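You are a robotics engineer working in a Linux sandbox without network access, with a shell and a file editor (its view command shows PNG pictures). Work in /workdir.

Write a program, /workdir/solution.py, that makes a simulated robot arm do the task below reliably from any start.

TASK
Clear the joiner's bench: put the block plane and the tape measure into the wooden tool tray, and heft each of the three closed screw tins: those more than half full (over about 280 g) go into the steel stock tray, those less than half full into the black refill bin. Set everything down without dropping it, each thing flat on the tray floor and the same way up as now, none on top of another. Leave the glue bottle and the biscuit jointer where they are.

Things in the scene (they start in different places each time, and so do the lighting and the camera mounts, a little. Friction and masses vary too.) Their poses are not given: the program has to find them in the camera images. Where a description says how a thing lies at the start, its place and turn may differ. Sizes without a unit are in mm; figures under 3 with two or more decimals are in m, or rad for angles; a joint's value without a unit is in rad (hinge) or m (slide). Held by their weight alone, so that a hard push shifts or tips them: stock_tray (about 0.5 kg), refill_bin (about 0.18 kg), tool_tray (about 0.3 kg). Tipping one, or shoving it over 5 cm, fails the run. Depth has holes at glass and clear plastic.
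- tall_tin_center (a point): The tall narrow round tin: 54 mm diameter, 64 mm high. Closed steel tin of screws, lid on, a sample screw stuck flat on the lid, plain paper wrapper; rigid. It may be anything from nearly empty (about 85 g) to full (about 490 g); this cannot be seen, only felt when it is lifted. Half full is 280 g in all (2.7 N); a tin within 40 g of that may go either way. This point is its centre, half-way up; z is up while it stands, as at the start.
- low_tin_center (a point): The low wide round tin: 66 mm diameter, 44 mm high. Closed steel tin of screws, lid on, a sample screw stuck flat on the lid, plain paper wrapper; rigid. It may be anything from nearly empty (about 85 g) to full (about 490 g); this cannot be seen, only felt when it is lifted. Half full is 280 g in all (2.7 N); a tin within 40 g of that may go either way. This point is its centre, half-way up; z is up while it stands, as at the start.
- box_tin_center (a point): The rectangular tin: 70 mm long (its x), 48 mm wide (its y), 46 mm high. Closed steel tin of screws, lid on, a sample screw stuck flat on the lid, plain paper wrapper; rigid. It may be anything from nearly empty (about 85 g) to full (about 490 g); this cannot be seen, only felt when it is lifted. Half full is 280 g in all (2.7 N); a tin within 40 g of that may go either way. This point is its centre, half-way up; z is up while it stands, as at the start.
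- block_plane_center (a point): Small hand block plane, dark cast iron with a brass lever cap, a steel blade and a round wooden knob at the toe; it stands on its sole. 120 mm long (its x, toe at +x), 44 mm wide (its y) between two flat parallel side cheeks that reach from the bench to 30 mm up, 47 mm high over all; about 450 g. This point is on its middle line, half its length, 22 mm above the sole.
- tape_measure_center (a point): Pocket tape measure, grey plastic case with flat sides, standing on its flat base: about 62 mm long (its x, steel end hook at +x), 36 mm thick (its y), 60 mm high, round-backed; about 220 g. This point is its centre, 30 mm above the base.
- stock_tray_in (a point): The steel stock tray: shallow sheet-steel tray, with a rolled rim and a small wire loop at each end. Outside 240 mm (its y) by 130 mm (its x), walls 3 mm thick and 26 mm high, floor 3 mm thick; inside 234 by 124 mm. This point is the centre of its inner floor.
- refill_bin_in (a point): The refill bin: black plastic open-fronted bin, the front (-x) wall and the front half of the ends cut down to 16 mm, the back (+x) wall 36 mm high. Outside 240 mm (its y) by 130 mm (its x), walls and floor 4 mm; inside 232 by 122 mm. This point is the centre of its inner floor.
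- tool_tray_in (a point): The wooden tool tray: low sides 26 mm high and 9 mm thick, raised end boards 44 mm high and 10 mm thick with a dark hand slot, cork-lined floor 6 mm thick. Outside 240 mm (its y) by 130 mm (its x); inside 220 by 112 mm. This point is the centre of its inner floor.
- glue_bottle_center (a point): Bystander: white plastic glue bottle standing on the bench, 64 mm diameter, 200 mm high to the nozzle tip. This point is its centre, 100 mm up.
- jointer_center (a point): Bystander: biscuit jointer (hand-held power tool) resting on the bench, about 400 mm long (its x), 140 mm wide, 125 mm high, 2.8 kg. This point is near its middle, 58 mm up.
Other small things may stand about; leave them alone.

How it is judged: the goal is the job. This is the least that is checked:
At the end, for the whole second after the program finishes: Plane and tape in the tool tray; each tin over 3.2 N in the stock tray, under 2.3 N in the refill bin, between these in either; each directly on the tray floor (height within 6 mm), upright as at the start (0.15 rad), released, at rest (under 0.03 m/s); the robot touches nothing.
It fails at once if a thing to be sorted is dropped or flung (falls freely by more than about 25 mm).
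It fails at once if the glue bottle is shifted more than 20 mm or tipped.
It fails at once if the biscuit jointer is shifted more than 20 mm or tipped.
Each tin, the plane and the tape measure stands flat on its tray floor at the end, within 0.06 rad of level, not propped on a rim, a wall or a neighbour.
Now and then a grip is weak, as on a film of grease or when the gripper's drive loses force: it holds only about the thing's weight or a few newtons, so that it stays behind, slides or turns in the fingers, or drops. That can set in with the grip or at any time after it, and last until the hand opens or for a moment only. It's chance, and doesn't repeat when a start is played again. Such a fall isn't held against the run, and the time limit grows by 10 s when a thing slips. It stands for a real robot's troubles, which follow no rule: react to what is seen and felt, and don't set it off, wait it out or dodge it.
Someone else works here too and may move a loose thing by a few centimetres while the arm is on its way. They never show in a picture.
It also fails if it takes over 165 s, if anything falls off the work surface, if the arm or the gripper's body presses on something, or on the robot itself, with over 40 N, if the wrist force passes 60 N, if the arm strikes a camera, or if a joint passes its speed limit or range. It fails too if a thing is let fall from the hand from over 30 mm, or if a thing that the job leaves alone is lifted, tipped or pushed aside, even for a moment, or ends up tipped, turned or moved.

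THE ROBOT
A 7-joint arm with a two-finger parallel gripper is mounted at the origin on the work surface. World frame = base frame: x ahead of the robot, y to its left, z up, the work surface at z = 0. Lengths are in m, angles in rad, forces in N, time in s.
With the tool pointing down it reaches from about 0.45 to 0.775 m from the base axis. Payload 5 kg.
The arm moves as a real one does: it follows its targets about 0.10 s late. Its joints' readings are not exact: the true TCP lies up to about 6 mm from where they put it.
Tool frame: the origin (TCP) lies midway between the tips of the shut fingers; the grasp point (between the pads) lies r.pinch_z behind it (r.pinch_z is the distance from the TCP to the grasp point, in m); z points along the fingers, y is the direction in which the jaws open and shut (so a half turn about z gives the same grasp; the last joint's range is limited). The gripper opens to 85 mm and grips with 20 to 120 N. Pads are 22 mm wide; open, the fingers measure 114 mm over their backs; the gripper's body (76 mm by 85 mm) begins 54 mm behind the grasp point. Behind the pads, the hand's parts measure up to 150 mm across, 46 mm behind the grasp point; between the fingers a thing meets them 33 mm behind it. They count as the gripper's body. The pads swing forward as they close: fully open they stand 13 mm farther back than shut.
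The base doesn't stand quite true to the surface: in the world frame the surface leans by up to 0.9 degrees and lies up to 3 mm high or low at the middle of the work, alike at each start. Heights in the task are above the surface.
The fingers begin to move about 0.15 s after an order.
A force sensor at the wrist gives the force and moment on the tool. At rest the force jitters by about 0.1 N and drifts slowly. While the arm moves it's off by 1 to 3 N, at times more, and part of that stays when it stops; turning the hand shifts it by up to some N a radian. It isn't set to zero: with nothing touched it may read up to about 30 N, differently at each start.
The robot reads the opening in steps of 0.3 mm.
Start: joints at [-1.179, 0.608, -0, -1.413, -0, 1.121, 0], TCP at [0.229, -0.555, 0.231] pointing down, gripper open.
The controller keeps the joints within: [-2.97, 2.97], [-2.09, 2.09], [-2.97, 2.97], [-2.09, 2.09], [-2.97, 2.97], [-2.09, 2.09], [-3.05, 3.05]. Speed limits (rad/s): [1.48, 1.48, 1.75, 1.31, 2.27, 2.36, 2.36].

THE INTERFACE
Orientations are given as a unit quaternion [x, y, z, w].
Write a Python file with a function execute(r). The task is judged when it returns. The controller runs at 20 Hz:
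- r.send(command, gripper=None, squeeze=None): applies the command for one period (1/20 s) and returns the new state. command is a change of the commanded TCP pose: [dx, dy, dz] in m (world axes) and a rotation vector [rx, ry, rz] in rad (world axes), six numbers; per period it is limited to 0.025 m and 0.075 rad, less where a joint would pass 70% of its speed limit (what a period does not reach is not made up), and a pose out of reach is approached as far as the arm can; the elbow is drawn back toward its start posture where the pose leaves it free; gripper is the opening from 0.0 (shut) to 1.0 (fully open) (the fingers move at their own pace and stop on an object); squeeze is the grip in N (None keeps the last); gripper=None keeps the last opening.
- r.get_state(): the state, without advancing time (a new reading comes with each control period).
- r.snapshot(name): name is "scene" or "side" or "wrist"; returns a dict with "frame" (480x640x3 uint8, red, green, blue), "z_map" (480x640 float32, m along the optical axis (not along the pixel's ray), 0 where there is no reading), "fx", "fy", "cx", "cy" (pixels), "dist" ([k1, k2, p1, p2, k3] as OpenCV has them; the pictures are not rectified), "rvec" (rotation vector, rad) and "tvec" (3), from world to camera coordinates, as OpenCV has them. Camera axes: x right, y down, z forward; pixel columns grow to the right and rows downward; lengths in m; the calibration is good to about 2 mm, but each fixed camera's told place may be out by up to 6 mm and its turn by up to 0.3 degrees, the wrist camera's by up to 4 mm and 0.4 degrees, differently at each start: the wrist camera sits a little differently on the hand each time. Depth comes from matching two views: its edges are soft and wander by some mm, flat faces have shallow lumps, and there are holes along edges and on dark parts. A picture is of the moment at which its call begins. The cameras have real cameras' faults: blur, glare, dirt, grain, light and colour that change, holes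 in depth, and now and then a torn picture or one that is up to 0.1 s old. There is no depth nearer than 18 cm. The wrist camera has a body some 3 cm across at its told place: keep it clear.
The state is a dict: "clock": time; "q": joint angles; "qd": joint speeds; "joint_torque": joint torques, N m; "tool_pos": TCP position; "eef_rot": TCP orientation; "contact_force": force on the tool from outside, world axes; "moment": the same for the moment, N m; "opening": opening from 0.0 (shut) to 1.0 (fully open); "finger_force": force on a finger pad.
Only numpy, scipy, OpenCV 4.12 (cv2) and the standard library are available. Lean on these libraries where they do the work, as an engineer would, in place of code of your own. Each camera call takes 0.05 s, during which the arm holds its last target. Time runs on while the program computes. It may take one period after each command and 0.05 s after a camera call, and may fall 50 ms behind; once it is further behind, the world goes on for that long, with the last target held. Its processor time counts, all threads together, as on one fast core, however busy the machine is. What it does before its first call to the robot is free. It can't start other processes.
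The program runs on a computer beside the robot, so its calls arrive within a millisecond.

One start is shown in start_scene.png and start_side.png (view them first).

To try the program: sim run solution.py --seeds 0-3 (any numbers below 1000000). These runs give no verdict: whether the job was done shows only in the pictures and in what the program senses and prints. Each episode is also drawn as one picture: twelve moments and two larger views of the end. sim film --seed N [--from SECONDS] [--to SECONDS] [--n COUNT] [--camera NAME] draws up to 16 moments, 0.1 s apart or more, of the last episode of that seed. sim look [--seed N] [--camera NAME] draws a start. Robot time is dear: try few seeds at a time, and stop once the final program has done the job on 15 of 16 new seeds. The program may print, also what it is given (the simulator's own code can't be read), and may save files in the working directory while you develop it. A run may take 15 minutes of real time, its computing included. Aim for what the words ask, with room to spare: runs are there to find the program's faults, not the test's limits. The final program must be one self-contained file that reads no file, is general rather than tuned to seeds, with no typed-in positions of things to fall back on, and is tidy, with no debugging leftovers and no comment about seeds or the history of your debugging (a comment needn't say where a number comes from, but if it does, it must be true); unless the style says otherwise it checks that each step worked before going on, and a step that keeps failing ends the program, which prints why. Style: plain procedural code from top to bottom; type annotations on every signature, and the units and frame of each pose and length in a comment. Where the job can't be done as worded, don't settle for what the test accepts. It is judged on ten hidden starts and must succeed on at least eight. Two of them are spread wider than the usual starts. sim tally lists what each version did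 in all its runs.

```bash
cd /workdir; ls -la; sim --help; nproc; python3 -V
```

View /workdir/start_scene.png

View /workdir/start_side.png

```text
total 820
drwxr-xr-x  3 agent agent   4096 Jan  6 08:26 .
drwxr-xr-x 23 root  root    4096 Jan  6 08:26 ..
drwxr-xr-x  2 agent agent   4096 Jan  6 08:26 pics
-rw-r--r--  1 agent agent 403548 Jan  1  1970 start_scene.png
-rw-r--r--  1 agent agent 421241 Jan  1  1970 start_side.png
usage: sim [-h] {run,look,film,tally} ...

positional arguments:
  {run,look,film,tally}

options:
  -h, --help            show this help message and exit
4
Python 3.13.15
```

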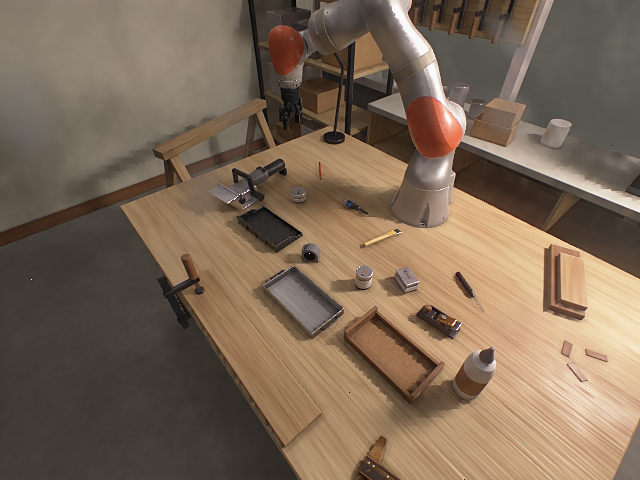

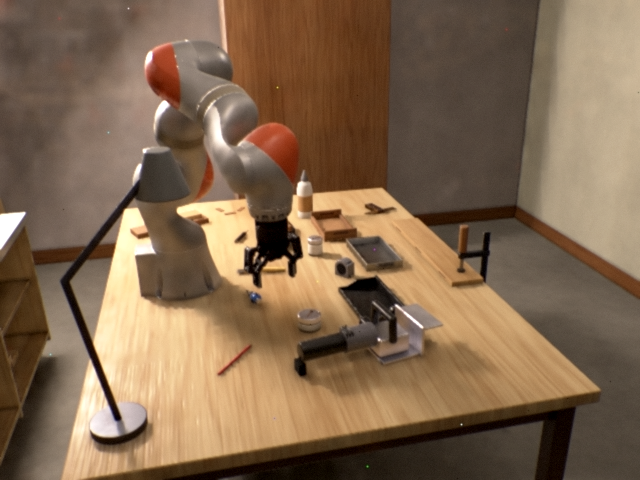

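```bash
cd /workdir; for c in run look film tally; do sim $c -h; done; ls pics; for s in 1 2 3 4 5 6; do sim look --seed $s --camera scene; done; sim look --seed 1 --camera wrist; python3 -c "import matplotlib"; pip list 2>/dev/null
```

```text
usage: sim run [-h] [--seeds SEEDS] [--film] program

positional arguments:
  program

options:
  -h, --help     show this help message and exit
  --seeds SEEDS
  --film
usage: sim look [-h] [--seed SEED] [--camera CAMERA]

options:
  -h, --help       show this help message and exit
  --seed SEED
  --camera CAMERA
usage: sim film [-h] [--seed SEED] [--from START] [--to STOP] [--n N]
                [--camera CAMERA]

options:
  -h, --help       show this help message and exit
  --seed SEED
  --from START
  --to STOP
  --n N
  --camera CAMERA
usage: sim tally [-h] [program]

positional arguments:
  program

options:
  -h, --help  show this help message and exit
picture: /workdir/pics/look_1.png
picture: /workdir/pics/look_2.png
picture: /workdir/pics/look_3.png
picture: /workdir/pics/look_4.png
picture: /workdir/pics/look_5.png
picture: /workdir/pics/look_6.png
picture: /workdir/pics/look_7.png
Traceback (most recent call last):
  File "<string>", line 1, in <module>
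    import matplotlib
ModuleNotFoundError: No module named 'matplotlib'
```

```bash
cd /workdir; python3 -c "
import cv2,numpy as np
im=[cv2.imread(f'pics/look_{i}.png') for i in range(1,8)]
print([i.shape for i in im])
cv2.imwrite('m.png',np.vstack([np.hstack(im[:3]),np.hstack(im[3:6])]))"
```

View /workdir/m.png

View /workdir/pics/look_7.png

```text
[(480, 640, 3), (480, 640, 3), (480, 640, 3), (480, 640, 3), (480, 640, 3), (480, 640, 3), (480, 640, 3)]
```

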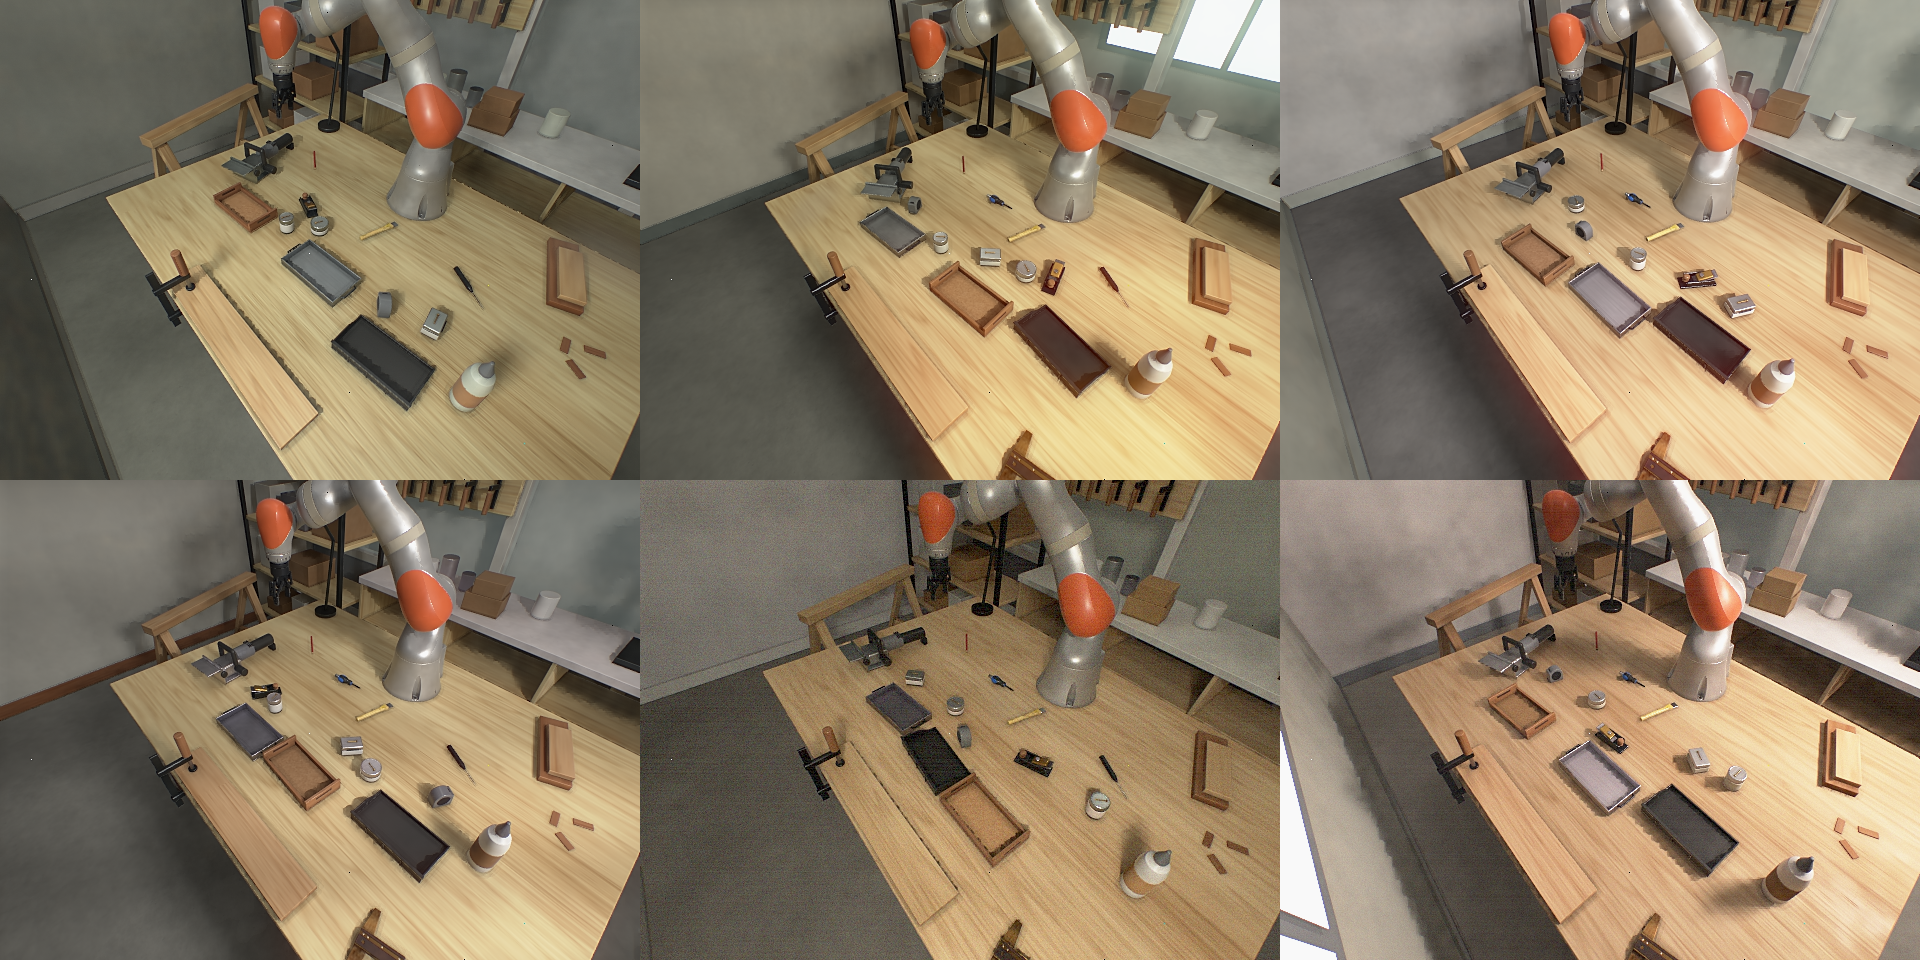

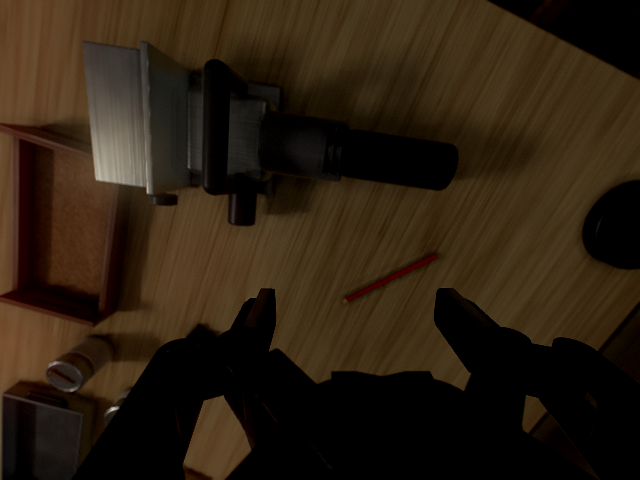

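```bash
cd /workdir; mkdir -p data; cat > explore.py <<'E'
import numpy as np, pickle, time, os
from scipy.spatial.transform import Rotation as R
def execute(r):
    s=r.get_state(); print(s, r.pinch_z, [a for a in dir(r) if a[0]!='_'])
    out=[]
    def snap(n):
        d=r.snapshot(n); d['name']=n; d['state']=r.get_state(); out.append(d); return d
    for n in ('scene','side','wrist'):
        d=snap(n); Rm=R.from_rotvec(np.array(d['rvec'])).as_matrix(); c=-Rm.T@np.array(d['tvec'])
        print(n,{k:d[k] for k in('fx','fy','cx','cy','dist')},c)
    Rt=R.from_quat(s['eef_rot']).as_matrix()
    print('Rt',Rt.round(3),'cam in tool',Rt.T@(c-s['tool_pos']),(Rt.T@Rm.T).round(3))
    p=np.array(s['tool_pos']);Q=R.from_quat(s['eef_rot']);Q0=Q;a0=np.arctan2(p[1],p[0])
    log=[]
    def go(p1,Q1,T):
        nonlocal p,Q
        n=int(T*20);p0=p.copy();Qs=Q;rv=(Q1*Q.inv()).as_rotvec()
        for i in range(1,n+1):
            u=i/n;u=u*u*(3-2*u)
            pn=p0+(p1-p0)*u;Qn=R.from_rotvec(rv*u)*Qs
            log.append(r.send(np.r_[pn-p,(Qn*Q.inv()).as_rotvec()]));p=pn;Q=Qn
        for i in range(10): log.append(r.send(np.zeros(6)))
        s=log[-1];print(round(s['clock'],2),np.round(s['tool_pos']-p,4),np.round(s['q'],2),np.round(s['contact_force'],2))
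    go(p+[0,0,.07],Q,1)
    for a in(-.75,-.37,0,.37,.75):
        go(np.array([.55*np.cos(a),.55*np.sin(a),.30]),R.from_rotvec([0,0,a-a0])*Q0,1.5)
        snap('wrist');snap('wrist')
    pickle.dump((out,log),open(f'data/e{len(os.listdir("data"))}.pkl','wb'))
E
time sim run explore.py --seeds 1; ls data
```

```text
seed 1: ran (13.5 s, 0.05 s of it while the program computed)
  peaks (forces smoothed over 0.04 s; joint_speed as a share of its limit): {'wrist_N': 1.19, 'joint_speed': 0.22}
  printed:
    {'clock': 0.0, 'q': array([-1.17899506e+00,  6.07813147e-01,  5.20082082e-06, -1.41321922e+00,
            8.15052138e-06,  1.12061280e+00, -1.20635183e-05]), 'qd': array([-1.48097971e-03,  3.02267608e-04,  1.55845204e-03,  1.36869196e-03,
            9.55778829e-05,  6.46822121e-04,  5.28146851e-04]), 'joint_torque': array([ 5.64079221e-01, -5.82390480e+01, -8.54875841e-02,  2.39384348e+01,
           -5.66646347e-01,  3.60378368e-02,  5.20705840e-02]), 'tool_pos': array([ 0.22910671, -0.5545067 ,  0.23130629]), 'eef_rot': array([ 8.31223682e-01, -5.55938117e-01, -1.89573817e-05, -1.88801308e-05]), 'contact_force': array([ 1.12227132, -7.11322055, -3.23196182]), 'moment': array([ 0.02066664, -0.0069404 ,  0.00889169]), 'finger_force': 0.0, 'opening': 0.9983957845433256} 0.0187 ['Unreachable', 'get_state', 'pinch_z', 'send', 'snapshot']
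    scene {'fx': 332.13333333333327, 'fy': 332.13333333333327, 'cx': 319.5, 'cy': 239.5, 'dist': array([0.0016, 0.    , 0.    , 0.    , 0.    ])} [1.00406537 0.55131418 0.84184642]
    side {'fx': 605.0666666666666, 'fy': 605.0666666666666, 'cx': 336.3, 'cy': 253.76666666666665, 'dist': array([-0.0024,  0.    ,  0.    ,  0.    ,  0.    ])} [ 0.0845321  -1.84314489  0.86555528]
    wrist {'fx': 268.5133333333333, 'fy': 268.5133333333333, 'cx': 319.5, 'cy': 239.5, 'dist': array([0., 0., 0., 0., 0.])} [ 0.27549829 -0.61203687  0.37419676]
    Rt [[ 0.382 -0.924 -0.   ]
     [-0.924 -0.382  0.   ]
     [-0.    -0.    -1.   ]] cam in tool [ 0.07087825 -0.0209086  -0.14289398] [[-0.001 -0.959 -0.284]
     [ 1.    -0.001  0.   ]
     [-0.    -0.284  0.959]]
    1.65 [-0. -0. -0.] [-1.18  0.55 -0.   -1.33 -0.    1.27  0.  ] [ 1.22 -6.94 -3.12]
    3.65 [-0. -0.  0.] [-0.83  0.43  0.11 -1.5  -0.05  1.21  0.04] [ 2.43 -5.51 -3.25]
    5.75 [ 0.     -0.0001  0.    ] [-0.48  0.44  0.15 -1.5  -0.07  1.21  0.05] [ 2.95 -3.84 -3.18]
    7.85 [0. 0. 0.] [-0.12  0.44  0.17 -1.5  -0.08  1.21  0.06] [ 2.68 -2.16 -3.21]
    9.95 [ 0. -0.  0.] [ 0.24  0.44  0.18 -1.5  -0.08  1.21  0.06] [ 2.12 -0.58 -3.13]
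    12.05 [-0. -0.  0.] [ 0.61  0.44  0.19 -1.5  -0.09  1.21  0.06] [ 0.85  0.42 -3.28]
seed 1 drawn, picture: /workdir/pics/film_1_1.png
1 run
e0.pkl

real	0m17.393s
user	0m0.026s
sys	0m0.009s
```

```bash
cd /workdir; cat > v.py <<'E'
import pickle,sys,cv2,numpy as np
from scipy.spatial.transform import Rotation as R
out,log=pickle.load(open(sys.argv[1],'rb'))
def cloud(d):
    v,u=np.mgrid[:480,:640];z=d['z_map']
    P=np.stack([(u-d['cx'])/d['fx']*z,(v-d['cy'])/d['fy']*z,z],-1)
    Rm=R.from_rotvec(d['rvec']).as_matrix()
    return (P-d['tvec'])@Rm
ims=[]
for d in [out[i] for i in eval(sys.argv[2])]:
    P=cloud(d);h=cv2.applyColorMap(np.clip((P[...,2]+.01)/.09*255,0,255).astype(np.uint8),cv2.COLORMAP_TURBO);h[d['z_map']==0]=0
    ims.append(np.vstack([d['frame'][...,::-1],h]))
cv2.imwrite('m.png',np.hstack(ims))
E
python3 v.py data/e0.pkl [0,5,7]; cp m.png m1.png;  python3 v.py data/e0.pkl [3,9,11]
```

View /workdir/m1.png

View /workdir/m.png

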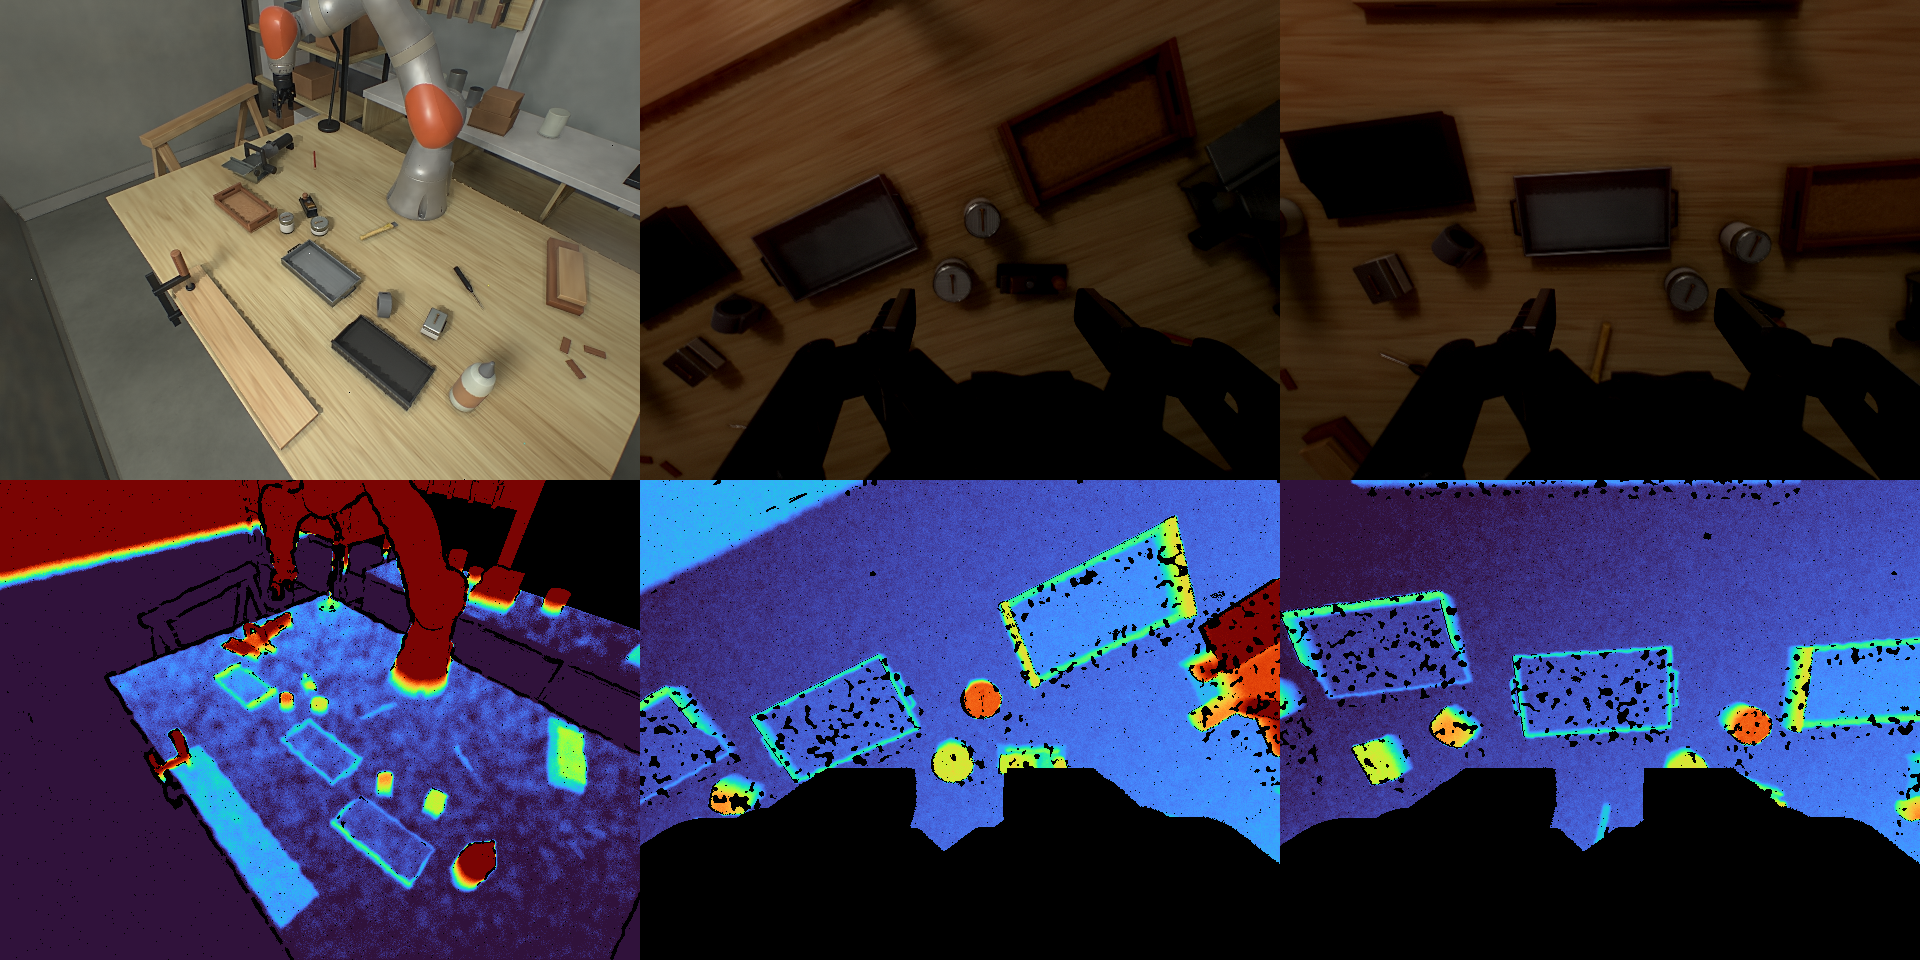

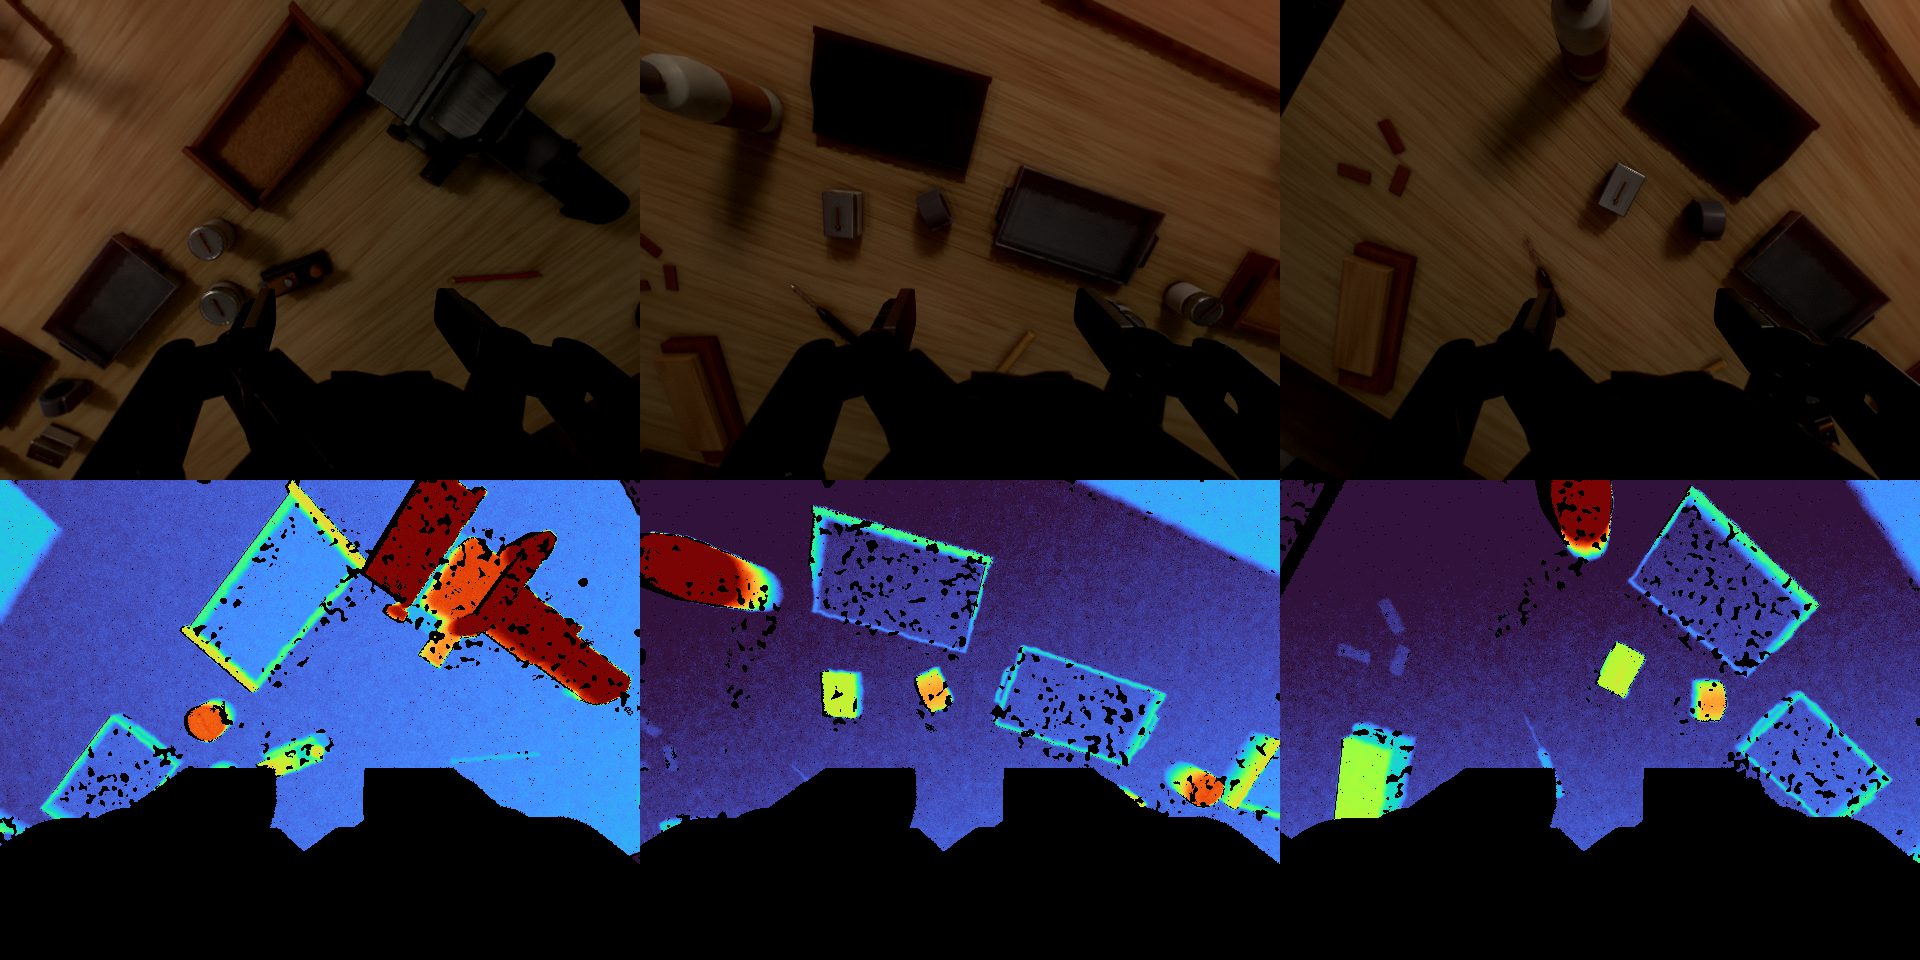

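```bash
cd /workdir; cat > explore.py <<'E'
import numpy as np, pickle, time, os
from scipy.spatial.transform import Rotation as R
def execute(r):
    s=r.get_state()
    out=[]
    def snap(n):
        d=r.snapshot(n); d['name']=n; d['state']=r.get_state(); out.append(d); return d
    for n in ('scene','side','wrist'):
        d=snap(n); Rm=R.from_rotvec(np.array(d['rvec'])).as_matrix(); c=-Rm.T@np.array(d['tvec'])
    Rt=R.from_quat(s['eef_rot']).as_matrix()
    print('cam in tool',Rt.T@(c-s['tool_pos']),(Rt.T@Rm.T).round(3)[:,2])
    p=np.array(s['tool_pos']);Q=R.from_quat(s['eef_rot']);Q0=Q;a0=np.arctan2(p[1],p[0])
    log=[]
    def go(p1,Q1,T,w=7,pr=False):
        nonlocal p,Q
        n=int(T*20);p0=p.copy();Qs=Q;rv=(Q1*Q.inv()).as_rotvec()
        for i in range(1,n+1):
            u=i/n;u=u*u*(3-2*u)
            pn=p0+(p1-p0)*u;Qn=R.from_rotvec(rv*u)*Qs
            log.append(r.send(np.r_[pn-p,(Qn*Q.inv()).as_rotvec()]));p=pn;Q=Qn
        for i in range(w): log.append(r.send(np.zeros(6)))
        s=log[-1]
        if pr: print(round(s['clock'],2),np.round(p1-p0,3),T,np.round(np.mean([l['contact_force'] for l in log[-8:]],0),2),np.round(np.mean([l['joint_torque'] for l in log[-8:]],0)[[1,3]],2))
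    for a in(-.7,-.35,0,.35,.7):
        go(np.array([.52*np.cos(a),.52*np.sin(a),.33]),R.from_rotvec([0,0,a-a0])*Q0,1.1)
        snap('wrist')
    k=len(os.listdir("data"))
    if k<3:
        go(p+[0,0,-.08],Q,1,16,1)
        for dz,T in((-.1,1),(.01,.5),(-.01,.5),(.08,1),(-.08,1),(.08,2),(-.08,.6),(.08,.6),(-.08,2),(.02,.5)):
            go(p+[0,0,dz],Q,T,16,1)
    else:
        for y in(1.57,-1.57):
            go(np.array([.58,-.07*np.sign(y),.30]),R.from_rotvec([0,0,y*.97-a0])*Q0,3.2 if y<0 else 1.8);snap('wrist')
    pickle.dump((out,log),open(f'data/e{k}.pkl','wb'))
E
sim run explore.py --seeds 2; sim run explore.py --seeds 4;for s in 3 5 6; do sim run explore.py --seeds $s; done; ls data
```

```text
seed 2: ran (28.45 s)
  peaks (forces smoothed over 0.04 s; joint_speed as a share of its limit): {'wrist_N': 2.45, 'joint_speed': 0.32}
  printed:
    cam in tool [ 0.07087791 -0.02087052 -0.14288458] [-0.284  0.     0.959]
    9.45 [ 0.    0.   -0.08] 1 [ -1.38  -0.46 -10.77] [-46.88  23.5 ]
    11.25 [ 0.   0.  -0.1] 1 [ -1.49  -0.4  -10.7 ] [-51.04  20.14]
    12.55 [0.   0.   0.01] 0.5 [ -1.31  -0.46 -10.67] [-50.57  20.53]
    13.85 [ 0.    0.   -0.01] 0.5 [ -1.53  -0.48 -10.62] [-50.98  20.17]
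    15.65 [0.   0.   0.08] 1 [ -1.58  -0.25 -10.75] [-47.57  22.91]
    17.45 [ 0.    0.   -0.08] 1 [ -1.54  -0.51 -10.76] [-50.98  20.16]
    20.25 [0.   0.   0.08] 2 [ -1.5   -0.35 -10.81] [-47.58  22.89]
    21.65 [ 0.    0.   -0.08] 0.6 [ -1.51  -0.22 -10.64] [-50.99  20.16]
    23.05 [0.   0.   0.08] 0.6 [ -1.54  -0.61 -10.78] [-47.59  22.9 ]
    25.85 [ 0.    0.   -0.08] 2 [ -1.55  -0.41 -10.71] [-50.99  20.17]
    27.15 [0.   0.   0.02] 0.5 [ -1.64  -0.57 -10.83] [-50.05  20.9 ]
seed 2 drawn, picture: /workdir/pics/film_2_2.png
1 run
seed 4: ran (28.45 s)
  peaks (forces smoothed over 0.04 s; joint_speed as a share of its limit): {'wrist_N': 2.45, 'joint_speed': 0.32}
  printed:
    cam in tool [ 0.07086023 -0.02089748 -0.14287326] [-0.284  0.     0.959]
    9.45 [ 0.    0.   -0.08] 1 [-3.32 -1.03 -2.54] [-46.87  23.52]
    11.25 [ 0.   0.  -0.1] 1 [-3.35 -0.79 -2.59] [-51.01  20.17]
    12.55 [0.   0.   0.01] 0.5 [-3.16 -0.85 -2.68] [-50.53  20.53]
    13.85 [ 0.    0.   -0.01] 0.5 [-3.37 -0.78 -2.47] [-50.99  20.16]
    15.65 [0.   0.   0.08] 1 [-3.3  -1.07 -2.7 ] [-47.61  22.94]
    17.45 [ 0.    0.   -0.08] 1 [-3.38 -0.93 -2.55] [-51.    20.17]
    20.25 [0.   0.   0.08] 2 [-3.34 -0.72 -2.58] [-47.57  22.9 ]
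    21.65 [ 0.    0.   -0.08] 0.6 [-3.61 -0.81 -2.51] [-50.97  20.17]
    23.05 [0.   0.   0.08] 0.6 [-3.4  -0.77 -2.64] [-47.56  22.9 ]
    25.85 [ 0.    0.   -0.08] 2 [-3.36 -0.9  -2.59] [-50.97  20.15]
    27.15 [0.   0.   0.02] 0.5 [-3.53 -0.84 -2.76] [-50.07  20.88]
seed 4 drawn, picture: /workdir/pics/film_3_4.png
1 run
seed 3: ran (14.75 s)
  peaks (forces smoothed over 0.04 s; joint_speed as a share of its limit): {'wrist_N': 2.45, 'joint_speed': 0.62}
  printed:
    cam in tool [ 0.07086871 -0.02090292 -0.14288055] [-0.284  0.     0.959]
seed 3 drawn, picture: /workdir/pics/film_4_3.png
1 run
seed 5: ran (14.75 s)
  peaks (forces smoothed over 0.04 s; joint_speed as a share of its limit): {'wrist_N': 2.46, 'joint_speed': 0.62}
  printed:
    cam in tool [ 0.07088228 -0.02088744 -0.14288038] [-0.284  0.     0.959]
seed 5 drawn, picture: /workdir/pics/film_5_5.png
1 run
seed 6: ran (14.75 s)
  peaks (forces smoothed over 0.04 s; joint_speed as a share of its limit): {'wrist_N': 2.45, 'joint_speed': 0.62}
  printed:
    cam in tool [ 0.07087782 -0.02093338 -0.14286874] [-0.284  0.     0.959]
seed 6 drawn, picture: /workdir/pics/film_6_6.png
1 run
e0.pkl
e1.pkl
e2.pkl
e3.pkl
e4.pkl
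e5.pkl
```

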